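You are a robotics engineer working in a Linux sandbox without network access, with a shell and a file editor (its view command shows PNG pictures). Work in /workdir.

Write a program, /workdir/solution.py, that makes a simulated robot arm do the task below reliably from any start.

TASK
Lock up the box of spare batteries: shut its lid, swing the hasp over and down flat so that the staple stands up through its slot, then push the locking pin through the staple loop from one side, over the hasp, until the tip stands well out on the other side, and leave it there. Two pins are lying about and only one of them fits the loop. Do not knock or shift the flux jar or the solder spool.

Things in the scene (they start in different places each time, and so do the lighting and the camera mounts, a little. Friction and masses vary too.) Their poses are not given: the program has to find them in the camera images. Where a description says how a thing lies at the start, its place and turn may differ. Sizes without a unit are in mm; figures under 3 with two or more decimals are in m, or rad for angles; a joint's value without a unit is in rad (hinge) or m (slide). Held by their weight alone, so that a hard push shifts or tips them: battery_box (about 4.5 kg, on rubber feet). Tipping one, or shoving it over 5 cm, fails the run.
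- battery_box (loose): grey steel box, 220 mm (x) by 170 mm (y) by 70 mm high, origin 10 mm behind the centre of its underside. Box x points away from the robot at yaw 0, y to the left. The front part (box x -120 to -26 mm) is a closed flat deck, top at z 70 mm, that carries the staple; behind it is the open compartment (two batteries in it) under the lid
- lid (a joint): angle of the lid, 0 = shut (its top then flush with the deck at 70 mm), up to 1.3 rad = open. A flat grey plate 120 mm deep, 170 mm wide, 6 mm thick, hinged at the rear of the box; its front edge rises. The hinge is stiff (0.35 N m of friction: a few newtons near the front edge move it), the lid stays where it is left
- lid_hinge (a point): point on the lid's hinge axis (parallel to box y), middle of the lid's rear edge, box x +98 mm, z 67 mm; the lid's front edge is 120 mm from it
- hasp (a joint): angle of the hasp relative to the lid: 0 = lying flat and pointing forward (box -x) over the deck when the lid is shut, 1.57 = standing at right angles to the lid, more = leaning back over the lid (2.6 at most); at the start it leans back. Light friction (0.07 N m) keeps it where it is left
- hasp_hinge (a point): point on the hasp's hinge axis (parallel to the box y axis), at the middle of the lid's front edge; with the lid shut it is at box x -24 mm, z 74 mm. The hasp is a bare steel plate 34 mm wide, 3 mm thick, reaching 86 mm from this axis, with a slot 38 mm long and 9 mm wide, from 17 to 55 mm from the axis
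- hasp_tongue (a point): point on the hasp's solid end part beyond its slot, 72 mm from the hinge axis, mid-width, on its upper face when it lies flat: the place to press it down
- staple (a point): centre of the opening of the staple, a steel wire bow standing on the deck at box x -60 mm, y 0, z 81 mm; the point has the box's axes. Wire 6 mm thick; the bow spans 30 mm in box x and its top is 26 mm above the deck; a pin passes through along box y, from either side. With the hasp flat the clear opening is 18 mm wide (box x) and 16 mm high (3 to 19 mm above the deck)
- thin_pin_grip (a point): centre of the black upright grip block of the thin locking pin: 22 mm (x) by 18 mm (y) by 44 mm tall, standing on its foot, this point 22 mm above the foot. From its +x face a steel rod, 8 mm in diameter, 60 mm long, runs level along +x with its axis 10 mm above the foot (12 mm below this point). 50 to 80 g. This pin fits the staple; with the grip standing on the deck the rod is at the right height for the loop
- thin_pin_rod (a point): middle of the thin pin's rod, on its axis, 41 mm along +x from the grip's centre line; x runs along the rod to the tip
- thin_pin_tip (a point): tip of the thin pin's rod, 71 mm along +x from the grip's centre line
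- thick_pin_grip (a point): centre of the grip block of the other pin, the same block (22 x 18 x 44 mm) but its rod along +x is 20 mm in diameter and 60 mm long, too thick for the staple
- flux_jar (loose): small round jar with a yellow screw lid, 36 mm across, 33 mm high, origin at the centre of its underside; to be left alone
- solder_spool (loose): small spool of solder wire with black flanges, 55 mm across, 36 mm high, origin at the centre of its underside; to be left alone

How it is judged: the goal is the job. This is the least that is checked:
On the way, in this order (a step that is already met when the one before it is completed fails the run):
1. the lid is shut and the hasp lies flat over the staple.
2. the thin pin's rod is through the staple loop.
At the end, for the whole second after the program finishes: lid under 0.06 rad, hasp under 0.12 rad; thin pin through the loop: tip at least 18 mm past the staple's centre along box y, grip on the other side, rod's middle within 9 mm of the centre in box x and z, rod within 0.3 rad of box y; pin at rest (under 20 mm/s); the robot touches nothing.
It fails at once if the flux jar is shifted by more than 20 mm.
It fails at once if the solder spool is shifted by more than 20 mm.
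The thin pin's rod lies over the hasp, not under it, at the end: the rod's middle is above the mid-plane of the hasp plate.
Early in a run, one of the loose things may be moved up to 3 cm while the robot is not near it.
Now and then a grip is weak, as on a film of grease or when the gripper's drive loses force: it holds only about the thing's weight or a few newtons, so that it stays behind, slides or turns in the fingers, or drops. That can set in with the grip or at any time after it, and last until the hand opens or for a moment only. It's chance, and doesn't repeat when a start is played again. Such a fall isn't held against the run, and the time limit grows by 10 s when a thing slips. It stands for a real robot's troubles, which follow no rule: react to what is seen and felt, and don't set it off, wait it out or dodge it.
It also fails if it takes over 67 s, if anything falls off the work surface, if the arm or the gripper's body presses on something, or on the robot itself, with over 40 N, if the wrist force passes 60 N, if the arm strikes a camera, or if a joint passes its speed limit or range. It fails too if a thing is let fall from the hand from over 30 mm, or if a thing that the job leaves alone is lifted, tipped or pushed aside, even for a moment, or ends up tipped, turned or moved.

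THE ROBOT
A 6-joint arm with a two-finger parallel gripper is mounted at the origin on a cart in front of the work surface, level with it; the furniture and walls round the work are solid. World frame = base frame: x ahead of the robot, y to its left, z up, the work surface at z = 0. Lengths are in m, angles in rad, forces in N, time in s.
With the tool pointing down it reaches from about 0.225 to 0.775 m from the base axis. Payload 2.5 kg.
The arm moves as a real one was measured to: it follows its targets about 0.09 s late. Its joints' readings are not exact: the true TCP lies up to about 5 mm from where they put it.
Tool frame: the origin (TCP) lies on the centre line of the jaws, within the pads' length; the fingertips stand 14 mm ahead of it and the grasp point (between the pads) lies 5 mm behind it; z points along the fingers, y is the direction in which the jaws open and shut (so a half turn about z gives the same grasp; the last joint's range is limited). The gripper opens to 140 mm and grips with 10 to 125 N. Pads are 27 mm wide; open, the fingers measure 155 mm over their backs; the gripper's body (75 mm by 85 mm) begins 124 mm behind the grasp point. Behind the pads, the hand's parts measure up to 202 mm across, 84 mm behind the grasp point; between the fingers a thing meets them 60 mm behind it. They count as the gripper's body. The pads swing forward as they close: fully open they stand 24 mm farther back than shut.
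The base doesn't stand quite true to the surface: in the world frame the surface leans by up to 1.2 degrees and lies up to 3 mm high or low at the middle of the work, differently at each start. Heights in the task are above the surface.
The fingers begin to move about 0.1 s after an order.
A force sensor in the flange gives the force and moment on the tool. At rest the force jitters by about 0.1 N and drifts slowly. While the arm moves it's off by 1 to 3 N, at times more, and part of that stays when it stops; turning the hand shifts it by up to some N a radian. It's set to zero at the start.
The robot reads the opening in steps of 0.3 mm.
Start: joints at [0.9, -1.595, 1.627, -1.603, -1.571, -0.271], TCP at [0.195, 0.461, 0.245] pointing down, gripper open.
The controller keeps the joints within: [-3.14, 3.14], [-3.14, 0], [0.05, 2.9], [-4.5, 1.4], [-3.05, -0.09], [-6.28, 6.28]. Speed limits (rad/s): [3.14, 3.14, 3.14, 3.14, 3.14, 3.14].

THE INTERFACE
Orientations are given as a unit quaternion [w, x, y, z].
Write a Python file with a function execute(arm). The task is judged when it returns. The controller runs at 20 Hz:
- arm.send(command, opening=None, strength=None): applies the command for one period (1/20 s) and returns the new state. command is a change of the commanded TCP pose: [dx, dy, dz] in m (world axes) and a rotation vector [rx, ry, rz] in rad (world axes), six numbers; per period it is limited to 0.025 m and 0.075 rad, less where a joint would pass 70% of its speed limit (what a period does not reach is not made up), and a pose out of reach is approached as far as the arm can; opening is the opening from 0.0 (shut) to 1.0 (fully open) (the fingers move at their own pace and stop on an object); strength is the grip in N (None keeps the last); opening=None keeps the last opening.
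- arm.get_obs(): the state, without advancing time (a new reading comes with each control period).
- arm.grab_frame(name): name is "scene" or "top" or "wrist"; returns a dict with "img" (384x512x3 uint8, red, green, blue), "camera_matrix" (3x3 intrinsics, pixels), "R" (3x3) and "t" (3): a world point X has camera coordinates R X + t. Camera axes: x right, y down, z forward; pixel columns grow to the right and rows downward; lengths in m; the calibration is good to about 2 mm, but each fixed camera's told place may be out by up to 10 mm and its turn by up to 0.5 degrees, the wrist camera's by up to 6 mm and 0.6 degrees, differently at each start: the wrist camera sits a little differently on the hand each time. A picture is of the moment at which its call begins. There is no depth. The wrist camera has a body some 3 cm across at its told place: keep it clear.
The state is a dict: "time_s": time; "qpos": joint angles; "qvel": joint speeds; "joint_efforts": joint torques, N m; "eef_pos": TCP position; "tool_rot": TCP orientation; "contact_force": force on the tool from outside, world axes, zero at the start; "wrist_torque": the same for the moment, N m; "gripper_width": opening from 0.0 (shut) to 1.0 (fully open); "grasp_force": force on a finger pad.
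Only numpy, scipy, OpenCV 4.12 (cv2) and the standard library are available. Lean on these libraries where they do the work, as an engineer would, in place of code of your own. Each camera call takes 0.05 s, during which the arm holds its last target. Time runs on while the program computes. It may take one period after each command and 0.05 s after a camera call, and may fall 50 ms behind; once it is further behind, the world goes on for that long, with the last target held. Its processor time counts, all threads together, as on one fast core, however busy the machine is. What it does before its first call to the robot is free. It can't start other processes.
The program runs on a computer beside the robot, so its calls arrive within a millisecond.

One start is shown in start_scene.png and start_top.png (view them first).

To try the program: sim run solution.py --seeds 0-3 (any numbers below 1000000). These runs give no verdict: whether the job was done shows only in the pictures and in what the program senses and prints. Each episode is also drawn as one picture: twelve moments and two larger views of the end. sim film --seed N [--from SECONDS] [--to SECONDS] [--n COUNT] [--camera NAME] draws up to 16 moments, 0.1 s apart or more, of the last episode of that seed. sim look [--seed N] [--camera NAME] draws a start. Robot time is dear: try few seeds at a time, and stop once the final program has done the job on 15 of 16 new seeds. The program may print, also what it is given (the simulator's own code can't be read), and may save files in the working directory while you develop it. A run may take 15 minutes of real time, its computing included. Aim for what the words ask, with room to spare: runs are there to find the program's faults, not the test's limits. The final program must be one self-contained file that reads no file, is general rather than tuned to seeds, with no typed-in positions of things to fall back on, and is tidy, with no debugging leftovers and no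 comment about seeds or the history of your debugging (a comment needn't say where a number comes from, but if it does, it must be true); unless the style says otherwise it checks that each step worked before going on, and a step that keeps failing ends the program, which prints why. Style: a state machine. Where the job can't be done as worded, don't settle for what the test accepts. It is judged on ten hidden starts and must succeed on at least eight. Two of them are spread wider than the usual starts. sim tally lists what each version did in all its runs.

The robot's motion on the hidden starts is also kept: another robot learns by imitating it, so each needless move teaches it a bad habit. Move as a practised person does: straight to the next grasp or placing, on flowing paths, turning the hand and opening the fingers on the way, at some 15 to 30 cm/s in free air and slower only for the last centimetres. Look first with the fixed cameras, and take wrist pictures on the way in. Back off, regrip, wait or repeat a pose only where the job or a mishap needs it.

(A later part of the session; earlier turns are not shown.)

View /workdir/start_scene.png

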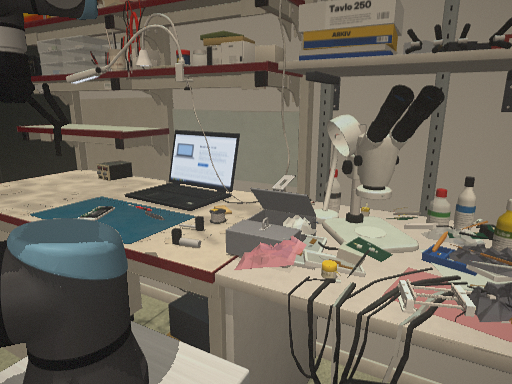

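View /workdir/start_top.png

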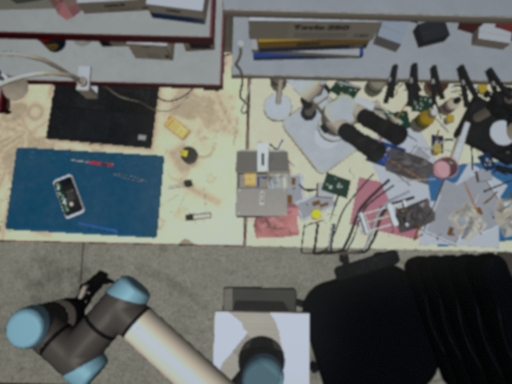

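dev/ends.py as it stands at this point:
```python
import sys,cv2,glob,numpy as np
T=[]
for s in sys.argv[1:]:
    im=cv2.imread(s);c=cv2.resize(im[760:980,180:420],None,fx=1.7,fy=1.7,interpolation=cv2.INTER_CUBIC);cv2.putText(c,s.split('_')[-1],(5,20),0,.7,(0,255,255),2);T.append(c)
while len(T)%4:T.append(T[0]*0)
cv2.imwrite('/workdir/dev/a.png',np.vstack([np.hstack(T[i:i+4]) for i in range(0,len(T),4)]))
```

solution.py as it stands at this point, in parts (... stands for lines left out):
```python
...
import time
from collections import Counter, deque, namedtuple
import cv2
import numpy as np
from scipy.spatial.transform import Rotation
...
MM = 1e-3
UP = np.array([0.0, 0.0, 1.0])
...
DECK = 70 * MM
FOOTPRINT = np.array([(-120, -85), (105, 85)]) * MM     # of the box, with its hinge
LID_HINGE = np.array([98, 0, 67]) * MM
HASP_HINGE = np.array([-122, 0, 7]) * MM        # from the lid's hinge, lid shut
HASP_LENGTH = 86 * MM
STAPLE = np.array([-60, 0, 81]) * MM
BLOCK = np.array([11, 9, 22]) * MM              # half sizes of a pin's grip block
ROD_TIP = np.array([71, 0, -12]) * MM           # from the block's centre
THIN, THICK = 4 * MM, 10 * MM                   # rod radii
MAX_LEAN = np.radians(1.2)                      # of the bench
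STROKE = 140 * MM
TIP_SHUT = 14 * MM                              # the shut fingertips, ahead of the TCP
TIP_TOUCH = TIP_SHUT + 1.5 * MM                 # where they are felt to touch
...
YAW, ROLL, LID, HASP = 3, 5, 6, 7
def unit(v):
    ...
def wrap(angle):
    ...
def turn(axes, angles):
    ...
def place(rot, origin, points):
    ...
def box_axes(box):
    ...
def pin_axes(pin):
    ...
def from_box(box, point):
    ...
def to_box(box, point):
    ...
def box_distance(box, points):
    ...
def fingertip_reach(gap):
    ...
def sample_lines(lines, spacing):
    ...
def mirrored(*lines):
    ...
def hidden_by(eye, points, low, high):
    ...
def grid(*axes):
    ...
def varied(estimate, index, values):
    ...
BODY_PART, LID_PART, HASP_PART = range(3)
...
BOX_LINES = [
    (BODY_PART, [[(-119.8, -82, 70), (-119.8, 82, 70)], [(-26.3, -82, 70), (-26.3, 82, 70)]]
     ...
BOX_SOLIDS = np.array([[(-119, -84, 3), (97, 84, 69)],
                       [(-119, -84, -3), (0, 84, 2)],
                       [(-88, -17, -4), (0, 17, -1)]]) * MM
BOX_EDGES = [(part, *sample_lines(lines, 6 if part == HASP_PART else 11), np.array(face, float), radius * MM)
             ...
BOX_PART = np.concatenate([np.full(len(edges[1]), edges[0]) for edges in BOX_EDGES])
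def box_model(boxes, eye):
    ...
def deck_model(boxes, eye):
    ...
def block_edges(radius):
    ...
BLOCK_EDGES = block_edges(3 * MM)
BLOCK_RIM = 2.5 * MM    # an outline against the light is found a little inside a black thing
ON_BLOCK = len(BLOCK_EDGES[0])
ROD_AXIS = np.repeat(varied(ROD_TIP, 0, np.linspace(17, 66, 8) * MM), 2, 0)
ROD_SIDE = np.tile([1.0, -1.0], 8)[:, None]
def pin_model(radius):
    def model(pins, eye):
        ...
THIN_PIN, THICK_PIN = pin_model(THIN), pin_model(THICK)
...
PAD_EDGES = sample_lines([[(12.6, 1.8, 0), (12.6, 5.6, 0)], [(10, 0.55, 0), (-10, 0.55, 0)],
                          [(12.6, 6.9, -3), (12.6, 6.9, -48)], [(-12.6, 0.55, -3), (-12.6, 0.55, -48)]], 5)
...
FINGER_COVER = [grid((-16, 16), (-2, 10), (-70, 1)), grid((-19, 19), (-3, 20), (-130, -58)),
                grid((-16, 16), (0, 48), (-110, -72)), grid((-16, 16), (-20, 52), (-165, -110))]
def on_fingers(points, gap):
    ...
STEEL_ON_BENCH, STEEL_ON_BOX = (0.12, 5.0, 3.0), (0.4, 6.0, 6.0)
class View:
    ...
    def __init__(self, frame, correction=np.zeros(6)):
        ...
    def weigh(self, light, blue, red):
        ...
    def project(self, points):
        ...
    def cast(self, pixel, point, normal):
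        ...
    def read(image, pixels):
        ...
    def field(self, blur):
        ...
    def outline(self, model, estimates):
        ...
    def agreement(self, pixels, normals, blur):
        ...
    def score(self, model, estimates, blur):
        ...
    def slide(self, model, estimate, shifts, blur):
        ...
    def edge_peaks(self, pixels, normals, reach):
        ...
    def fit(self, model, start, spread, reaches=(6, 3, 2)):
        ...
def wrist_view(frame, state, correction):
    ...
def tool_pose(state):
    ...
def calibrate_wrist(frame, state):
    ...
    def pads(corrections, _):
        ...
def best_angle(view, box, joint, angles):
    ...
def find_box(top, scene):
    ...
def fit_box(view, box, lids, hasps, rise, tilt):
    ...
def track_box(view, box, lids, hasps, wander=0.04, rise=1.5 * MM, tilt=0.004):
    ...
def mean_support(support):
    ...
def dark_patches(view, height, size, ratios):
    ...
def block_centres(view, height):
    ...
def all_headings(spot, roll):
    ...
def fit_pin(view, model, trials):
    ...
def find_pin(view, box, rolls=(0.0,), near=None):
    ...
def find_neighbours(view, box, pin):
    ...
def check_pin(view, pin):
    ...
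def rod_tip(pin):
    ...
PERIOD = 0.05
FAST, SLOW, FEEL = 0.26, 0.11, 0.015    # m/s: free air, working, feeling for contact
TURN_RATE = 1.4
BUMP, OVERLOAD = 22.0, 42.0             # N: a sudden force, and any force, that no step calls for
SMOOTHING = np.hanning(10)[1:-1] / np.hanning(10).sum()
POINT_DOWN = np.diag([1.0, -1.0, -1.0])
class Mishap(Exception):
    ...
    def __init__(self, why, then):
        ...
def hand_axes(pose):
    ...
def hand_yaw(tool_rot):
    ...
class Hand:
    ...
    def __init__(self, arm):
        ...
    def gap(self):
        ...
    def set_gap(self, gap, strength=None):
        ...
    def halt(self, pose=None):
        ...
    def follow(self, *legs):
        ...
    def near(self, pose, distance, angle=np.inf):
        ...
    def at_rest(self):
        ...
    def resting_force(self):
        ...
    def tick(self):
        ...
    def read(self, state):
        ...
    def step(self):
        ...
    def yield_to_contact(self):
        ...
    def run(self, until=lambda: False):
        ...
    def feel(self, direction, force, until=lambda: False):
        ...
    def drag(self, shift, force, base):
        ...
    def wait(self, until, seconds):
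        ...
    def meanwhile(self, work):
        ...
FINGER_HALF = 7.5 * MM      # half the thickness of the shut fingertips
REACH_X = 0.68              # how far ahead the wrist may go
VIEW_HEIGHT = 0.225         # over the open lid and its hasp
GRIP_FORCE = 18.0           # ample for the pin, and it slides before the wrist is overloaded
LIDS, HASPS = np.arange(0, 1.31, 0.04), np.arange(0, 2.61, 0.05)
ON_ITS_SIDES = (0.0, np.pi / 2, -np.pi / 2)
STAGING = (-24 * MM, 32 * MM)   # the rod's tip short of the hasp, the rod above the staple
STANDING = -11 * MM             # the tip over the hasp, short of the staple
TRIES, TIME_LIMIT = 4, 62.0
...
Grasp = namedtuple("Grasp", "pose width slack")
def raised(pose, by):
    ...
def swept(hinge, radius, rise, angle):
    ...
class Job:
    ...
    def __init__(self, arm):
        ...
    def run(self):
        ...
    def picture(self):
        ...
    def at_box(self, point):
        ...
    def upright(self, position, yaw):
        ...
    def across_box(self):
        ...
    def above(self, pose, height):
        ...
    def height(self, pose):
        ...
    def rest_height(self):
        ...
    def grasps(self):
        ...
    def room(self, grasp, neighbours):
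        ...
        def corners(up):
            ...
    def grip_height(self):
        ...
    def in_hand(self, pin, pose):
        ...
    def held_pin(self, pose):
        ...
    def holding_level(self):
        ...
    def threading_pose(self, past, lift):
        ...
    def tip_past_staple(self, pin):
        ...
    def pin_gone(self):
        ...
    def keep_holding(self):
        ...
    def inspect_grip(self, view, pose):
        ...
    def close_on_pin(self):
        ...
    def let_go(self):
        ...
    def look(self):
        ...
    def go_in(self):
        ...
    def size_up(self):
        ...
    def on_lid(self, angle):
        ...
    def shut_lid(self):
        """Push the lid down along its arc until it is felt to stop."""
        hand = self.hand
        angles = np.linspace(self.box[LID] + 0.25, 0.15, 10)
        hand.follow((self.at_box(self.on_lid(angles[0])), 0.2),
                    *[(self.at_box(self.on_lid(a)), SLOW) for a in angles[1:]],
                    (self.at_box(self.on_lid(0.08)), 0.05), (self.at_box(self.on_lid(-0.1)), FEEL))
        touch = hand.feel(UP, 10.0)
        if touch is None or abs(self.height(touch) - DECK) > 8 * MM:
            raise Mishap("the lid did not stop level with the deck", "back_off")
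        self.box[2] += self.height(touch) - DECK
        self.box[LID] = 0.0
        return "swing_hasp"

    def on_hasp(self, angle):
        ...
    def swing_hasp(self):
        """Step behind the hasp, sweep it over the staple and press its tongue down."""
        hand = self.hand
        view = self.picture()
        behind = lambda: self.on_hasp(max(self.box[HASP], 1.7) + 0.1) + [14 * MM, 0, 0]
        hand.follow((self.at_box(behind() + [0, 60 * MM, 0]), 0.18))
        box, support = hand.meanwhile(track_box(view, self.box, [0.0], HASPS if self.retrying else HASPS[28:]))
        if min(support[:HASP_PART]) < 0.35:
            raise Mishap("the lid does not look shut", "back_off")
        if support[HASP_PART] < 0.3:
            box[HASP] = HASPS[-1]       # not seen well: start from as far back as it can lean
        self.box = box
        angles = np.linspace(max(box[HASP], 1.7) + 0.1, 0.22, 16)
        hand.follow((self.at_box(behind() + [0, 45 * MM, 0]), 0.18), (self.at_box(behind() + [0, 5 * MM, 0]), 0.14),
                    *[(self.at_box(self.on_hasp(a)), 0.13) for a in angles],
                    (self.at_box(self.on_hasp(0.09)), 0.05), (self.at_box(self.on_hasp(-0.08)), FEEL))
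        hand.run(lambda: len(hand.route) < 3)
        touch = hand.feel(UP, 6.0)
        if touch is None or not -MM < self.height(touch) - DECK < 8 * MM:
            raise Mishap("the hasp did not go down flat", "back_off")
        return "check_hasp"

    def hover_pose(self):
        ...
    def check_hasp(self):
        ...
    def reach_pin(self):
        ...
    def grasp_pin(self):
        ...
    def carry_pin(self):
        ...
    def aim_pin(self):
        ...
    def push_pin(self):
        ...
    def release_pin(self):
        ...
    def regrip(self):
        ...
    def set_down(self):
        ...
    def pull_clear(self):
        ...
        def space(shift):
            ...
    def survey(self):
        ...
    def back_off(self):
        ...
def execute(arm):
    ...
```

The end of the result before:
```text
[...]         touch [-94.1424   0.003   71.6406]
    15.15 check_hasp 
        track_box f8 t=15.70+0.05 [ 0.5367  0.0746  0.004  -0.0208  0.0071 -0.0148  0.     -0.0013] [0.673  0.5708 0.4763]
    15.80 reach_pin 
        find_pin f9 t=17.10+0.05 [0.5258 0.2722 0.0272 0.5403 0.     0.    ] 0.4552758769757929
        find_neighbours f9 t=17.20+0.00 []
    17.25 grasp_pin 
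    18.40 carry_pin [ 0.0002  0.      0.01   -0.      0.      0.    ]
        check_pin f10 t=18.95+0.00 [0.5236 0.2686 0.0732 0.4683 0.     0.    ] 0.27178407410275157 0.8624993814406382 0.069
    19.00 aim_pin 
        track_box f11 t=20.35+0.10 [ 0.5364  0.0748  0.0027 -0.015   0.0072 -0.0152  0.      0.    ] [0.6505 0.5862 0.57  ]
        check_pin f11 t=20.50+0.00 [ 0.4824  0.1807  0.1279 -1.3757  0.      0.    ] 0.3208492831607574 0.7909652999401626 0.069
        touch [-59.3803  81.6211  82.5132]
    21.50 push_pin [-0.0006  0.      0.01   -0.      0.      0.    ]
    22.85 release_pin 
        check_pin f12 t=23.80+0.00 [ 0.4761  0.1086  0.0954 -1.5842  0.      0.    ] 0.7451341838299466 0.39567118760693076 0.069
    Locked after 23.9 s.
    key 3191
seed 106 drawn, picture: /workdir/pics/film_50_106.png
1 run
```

```bash
cd /workdir && python3 - <<'E'
s=open('solution.py').read()
def rep(a,b):
    global s
    assert s.count(a)==1,a
    s=s.replace(a,b)
rep("(self.at_box(self.on_hasp(-0.08)), FEEL))","(self.at_box(self.on_hasp(-0.14)), FEEL))")
rep("if touch is None or not -MM < self.height(touch) - DECK < 8 * MM:","if touch is None or abs(self.height(touch) - self.on_hasp(0.0)[2]) > 8 * MM:")
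rep("(self.at_box(self.on_lid(-0.1)), FEEL))","(self.at_box(self.on_lid(-0.11)), FEEL))") if False else None
open('solution.py','w').write(s)
E
sim run solution.py --seeds 200-203 && python3 dev/ends.py pics/film_*_20[0-3].png
```

```text
seed 200: ran (17.16 s, 0.76 s of it while the program computed)
  peaks (forces smoothed over 0.04 s; joint_speed as a share of its limit): {'wrist_N': 12.5, 'joint_speed': 0.35}
  printed:
    Locked after 15.9 s.
seed 201: ran (17.24 s, 0.89 s of it while the program computed)
  peaks (forces smoothed over 0.04 s; joint_speed as a share of its limit): {'wrist_N': 14.55, 'joint_speed': 0.34}
  printed:
    Locked after 15.9 s.
seed 202: ran (18.42 s, 0.53 s of it while the program computed)
  peaks (forces smoothed over 0.04 s; joint_speed as a share of its limit): {'wrist_N': 18.15, 'joint_speed': 0.49}
  printed:
    Locked after 17.1 s.
seed 203: ran (19.92 s, 0.78 s of it while the program computed)
  peaks (forces smoothed over 0.04 s; joint_speed as a share of its limit): {'wrist_N': 12.96, 'joint_speed': 0.49}
  printed:
    Locked after 18.6 s.
seed 200 drawn, picture: /workdir/pics/film_54_200.png
seed 201 drawn, picture: /workdir/pics/film_54_201.png
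seed 202 drawn, picture: /workdir/pics/film_54_202.png
seed 203 drawn, picture: /workdir/pics/film_54_203.png
4 run
```

View /workdir/dev/a.png

```bash
cd /workdir/dev && uptime; nproc; cat > prof.py <<'E'
import sys,pickle,time,numpy as np
sys.path.insert(0,'/workdir');sys.dont_write_bytecode=True
import solution as S
D=pickle.load(open('d2/3191.pkl','rb'));F=D['F'];c=time.process_time
for r in range(2):
    t=c();a,b=S.View(F[0]),S.View(F[1]);t1=c();S.find_box(a,b);print('views %.3f find_box %.3f'%(t1-t,c()-t1))
for name,i,a,k,r in D['fits']:
    if name=='calibrate_wrist':continue
    t=c();v=S.wrist_view(F[i],F[i]['obs'],D['mount']);tv=c()-t
    g=getattr(S,name)(v,*a,**k);T=[]
    while True:
        t=c()
        try: next(g);T.append(c()-t)
        except StopIteration: T.append(c()-t);break
    print(name,'view %.3f total %.3f max %.3f'%(tv,sum(T),max(T)))
E
python3 prof.py; echo; OPENBLAS_NUM_THREADS=1 python3 prof.py
```

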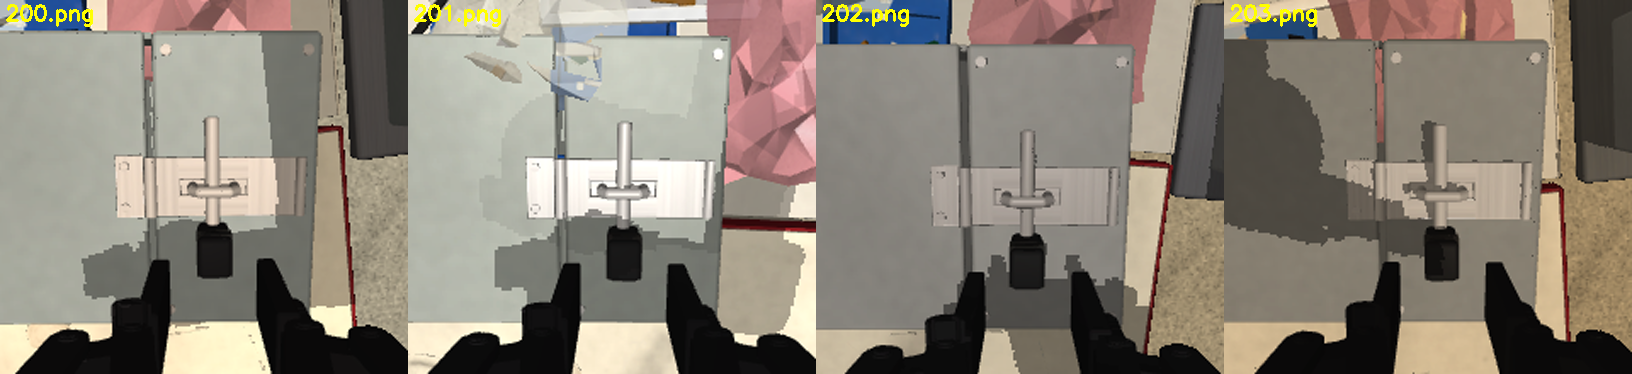

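```text
 07:14:45 up 42 min,  0 users,  load average: 2.96, 1.88, 1.39
4
views 0.028 find_box 0.120
views 0.015 find_box 0.111
find_pin view 0.005 total 0.071 max 0.011
track_box view 0.006 total 0.088 max 0.012
track_box view 0.005 total 0.066 max 0.010
track_box view 0.006 total 0.068 max 0.013
track_box view 0.007 total 0.049 max 0.010
track_box view 0.005 total 0.050 max 0.011
find_pin view 0.005 total 0.026 max 0.010
find_neighbours view 0.005 total 0.002 max 0.001
check_pin view 0.005 total 0.015 max 0.010
track_box view 0.006 total 0.040 max 0.011
check_pin view 0.005 total 0.013 max 0.009
check_pin view 0.006 total 0.013 max 0.008

views 0.022 find_box 0.105
views 0.013 find_box 0.102
find_pin view 0.005 total 0.056 max 0.009
track_box view 0.004 total 0.077 max 0.010
track_box view 0.004 total 0.059 max 0.009
track_box view 0.005 total 0.056 max 0.010
track_box view 0.004 total 0.047 max 0.009
track_box view 0.004 total 0.041 max 0.008
find_pin view 0.004 total 0.022 max 0.008
find_neighbours view 0.004 total 0.002 max 0.001
check_pin view 0.004 total 0.010 max 0.007
track_box view 0.004 total 0.037 max 0.009
check_pin view 0.004 total 0.011 max 0.007
check_pin view 0.005 total 0.011 max 0.007
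```

```bash
cd /workdir && sim run solution.py --seeds 204-207 && python3 dev/ends.py pics/film_*_20[4-7].png
```

View /workdir/dev/a.png

```text
seed 204: ran (17.56 s, 0.31 s of it while the program computed)
  peaks (forces smoothed over 0.04 s; joint_speed as a share of its limit): {'wrist_N': 14.3, 'joint_speed': 0.5}
  printed:
    Locked after 16.3 s.
seed 205: ran (19.07 s, 0.23 s of it while the program computed)
  peaks (forces smoothed over 0.04 s; joint_speed as a share of its limit): {'wrist_N': 18.77, 'joint_speed': 0.47}
  printed:
    Locked after 17.8 s.
seed 206: ran (18.82 s, 0.33 s of it while the program computed)
  peaks (forces smoothed over 0.04 s; joint_speed as a share of its limit): {'wrist_N': 16.47, 'joint_speed': 0.42}
  printed:
    Locked after 17.5 s.
seed 207: ran (18.72 s, 0.12 s of it while the program computed)
  peaks (forces smoothed over 0.04 s; joint_speed as a share of its limit): {'wrist_N': 18.37, 'joint_speed': 0.4}
  printed:
    Locked after 17.4 s.
seed 204 drawn, picture: /workdir/pics/film_58_204.png
seed 205 drawn, picture: /workdir/pics/film_58_205.png
seed 206 drawn, picture: /workdir/pics/film_58_206.png
seed 207 drawn, picture: /workdir/pics/film_58_207.png
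4 run
```

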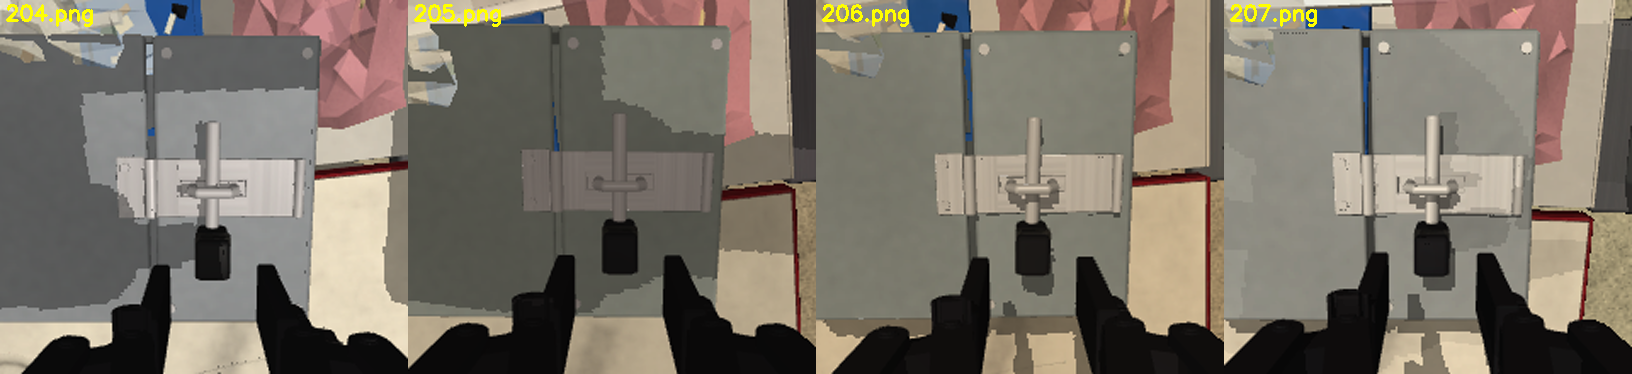

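```bash
cd /workdir && sim run solution.py --seeds 208-211 && python3 dev/ends.py pics/film_*_20[89].png pics/film_*_21[01].png
```

View /workdir/dev/a.png

```text
seed 208: ran (19.57 s, 0.38 s of it while the program computed)
  peaks (forces smoothed over 0.04 s; joint_speed as a share of its limit): {'wrist_N': 17.82, 'joint_speed': 0.49}
  printed:
    Locked after 18.3 s.
seed 209: ran (18.44 s, 0.24 s of it while the program computed)
  peaks (forces smoothed over 0.04 s; joint_speed as a share of its limit): {'wrist_N': 17.09, 'joint_speed': 0.4}
  printed:
    Locked after 17.1 s.
seed 210: ran (16.19 s, 0.29 s of it while the program computed)
  peaks (forces smoothed over 0.04 s; joint_speed as a share of its limit): {'wrist_N': 20.23, 'joint_speed': 0.35}
  printed:
    Locked after 14.9 s.
seed 211: ran (17.87 s, 0.78 s of it while the program computed)
  peaks (forces smoothed over 0.04 s; joint_speed as a share of its limit): {'wrist_N': 17.57, 'joint_speed': 0.42}
  printed:
    Locked after 16.6 s.
seed 208 drawn, picture: /workdir/pics/film_62_208.png
seed 209 drawn, picture: /workdir/pics/film_62_209.png
seed 210 drawn, picture: /workdir/pics/film_62_210.png
seed 211 drawn, picture: /workdir/pics/film_62_211.png
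4 run
```

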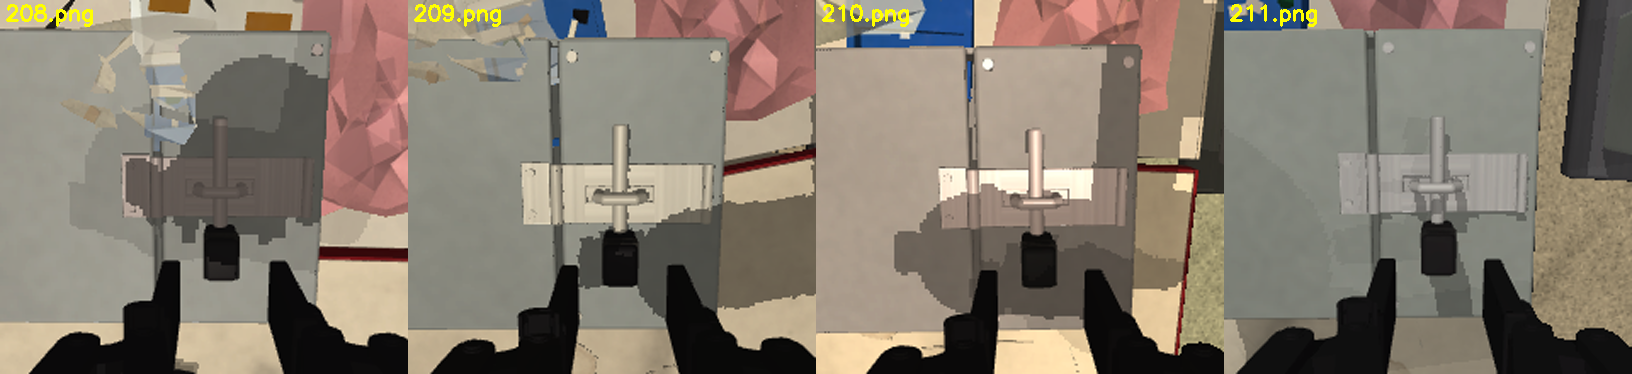

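```bash
cd /workdir && sim run solution.py --seeds 212-215 && python3 dev/ends.py pics/film_*_21[2-5].png; sim tally
```

View /workdir/dev/a.png

```text
seed 212: ran (18.03 s, 0.28 s of it while the program computed)
  peaks (forces smoothed over 0.04 s; joint_speed as a share of its limit): {'wrist_N': 18.3, 'joint_speed': 0.41}
  printed:
    Locked after 16.7 s.
seed 213: ran (16.6 s, 0.3 s of it while the program computed)
  peaks (forces smoothed over 0.04 s; joint_speed as a share of its limit): {'wrist_N': 17.2, 'joint_speed': 0.33}
  printed:
    Locked after 15.3 s.
seed 214: ran (19.63 s, 0.23 s of it while the program computed)
  peaks (forces smoothed over 0.04 s; joint_speed as a share of its limit): {'wrist_N': 19.86, 'joint_speed': 0.49}
  printed:
    reach_pin: the pin is not where it was; next: survey
    Locked after 18.3 s.
seed 215: ran (16.28 s, 0.38 s of it while the program computed)
  peaks (forces smoothed over 0.04 s; joint_speed as a share of its limit): {'wrist_N': 14.73, 'joint_speed': 0.41}
  printed:
    Locked after 15.0 s.
seed 212 drawn, picture: /workdir/pics/film_66_212.png
seed 213 drawn, picture: /workdir/pics/film_66_213.png
seed 214 drawn, picture: /workdir/pics/film_66_214.png
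seed 215 drawn, picture: /workdir/pics/film_66_215.png
4 run
version 1, dev/probe0.py: 12 runs, on seeds 0-11; peak wrist force 0 N, highest fall 0 mm, largest shift of a thing to be left alone 0 mm
version 2, dev/probe1.py: 3 runs, on seeds 0-2; peak wrist force 23 N, highest fall 0 mm, largest shift of a thing to be left alone 0 mm
version 3, dev/dbg.py: 11 runs, on seeds 0-7; peak wrist force 38 N, highest fall 0 mm, largest shift of a thing to be left alone 0 mm
version 4, dev/dbg.py: 6 runs, on seeds 5-10; peak wrist force 22 N, highest fall 0 mm, largest shift of a thing to be left alone 0 mm
version 5, dev/drop.py: 4 runs, on seeds 2-4; peak wrist force 29 N, highest fall 74 mm, largest shift of a thing to be left alone 0 mm
version 6, dev/stage.py: 3 runs, on seeds 0-1,8; peak wrist force 20 N, highest fall 3 mm, largest shift of a thing to be left alone 0 mm
version 7, dev/stage.py: 2 runs, on seeds 0; peak wrist force 20 N, highest fall 12 mm, largest shift of a thing to be left alone 0 mm
version 8, solution.py: 8 runs, on seeds 100-107; peak wrist force 19 N, highest fall 0 mm, largest shift of a thing to be left alone 0 mm
version 9, dev/dbg.py: 1 runs, on seeds 106; peak wrist force 20 N, highest fall 0 mm, largest shift of a thing to be left alone 0 mm
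version 10, solution.py as it stands: 16 runs, on seeds 200-215; peak wrist force 20 N, highest fall 0 mm, largest shift of a thing to be left alone 0 mm
```

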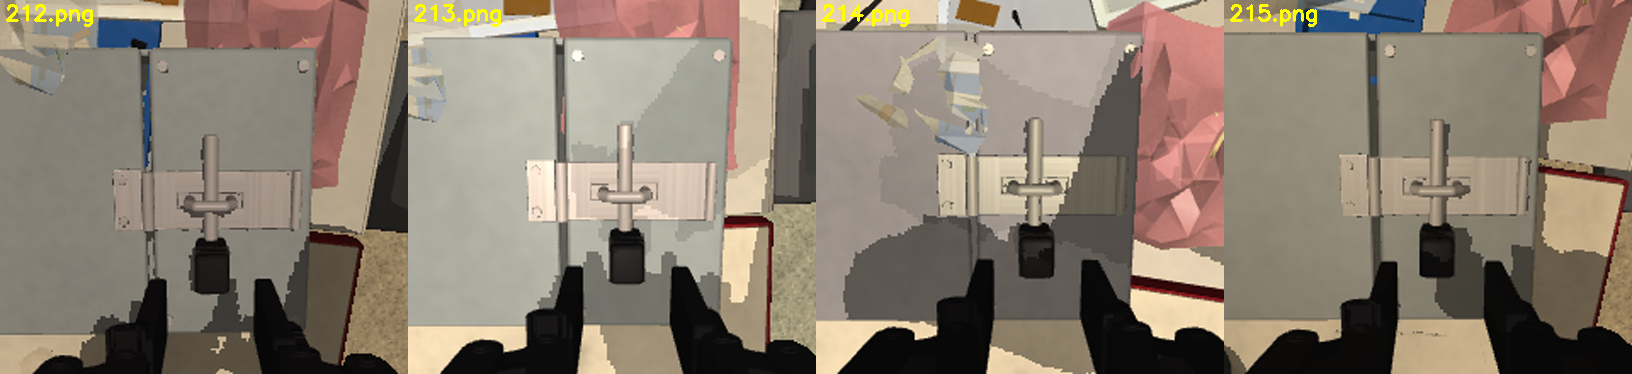

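```bash
cd /workdir && sim film --seed 214 --from 0.8 --to 12.8 --n 16 --camera wrist; grep -n -i -E "seed|debug|TODO|open\(" solution.py; grep -n "^import\|^from" solution.py; cp $(ls -t pics/part_*_214.png | head -1) dev/a.png
```

View /workdir/dev/a.png

```text
picture: /workdir/pics/part_2_214.png
6:import time
7:from collections import Counter, deque, namedtuple
9:import cv2
10:import numpy as np
11:from scipy.spatial.transform import Rotation
```

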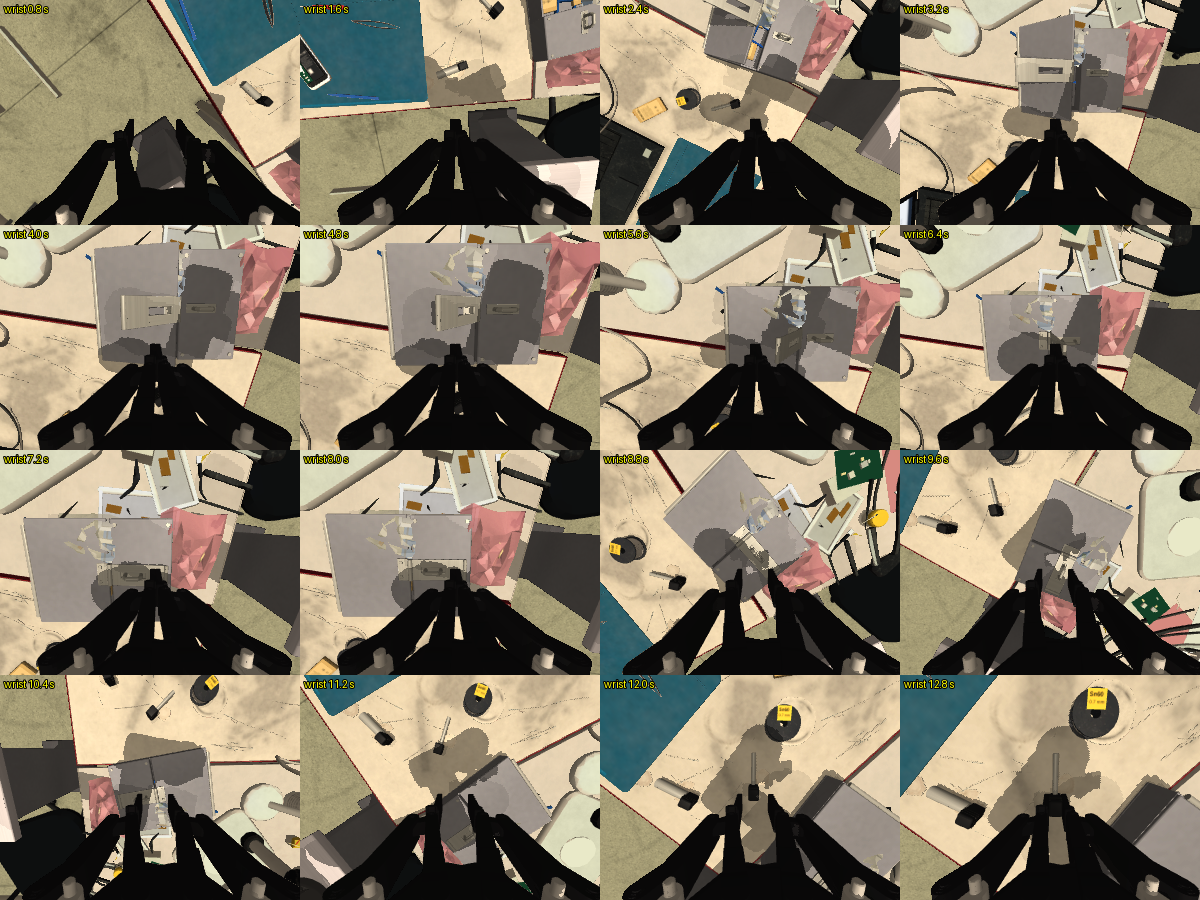

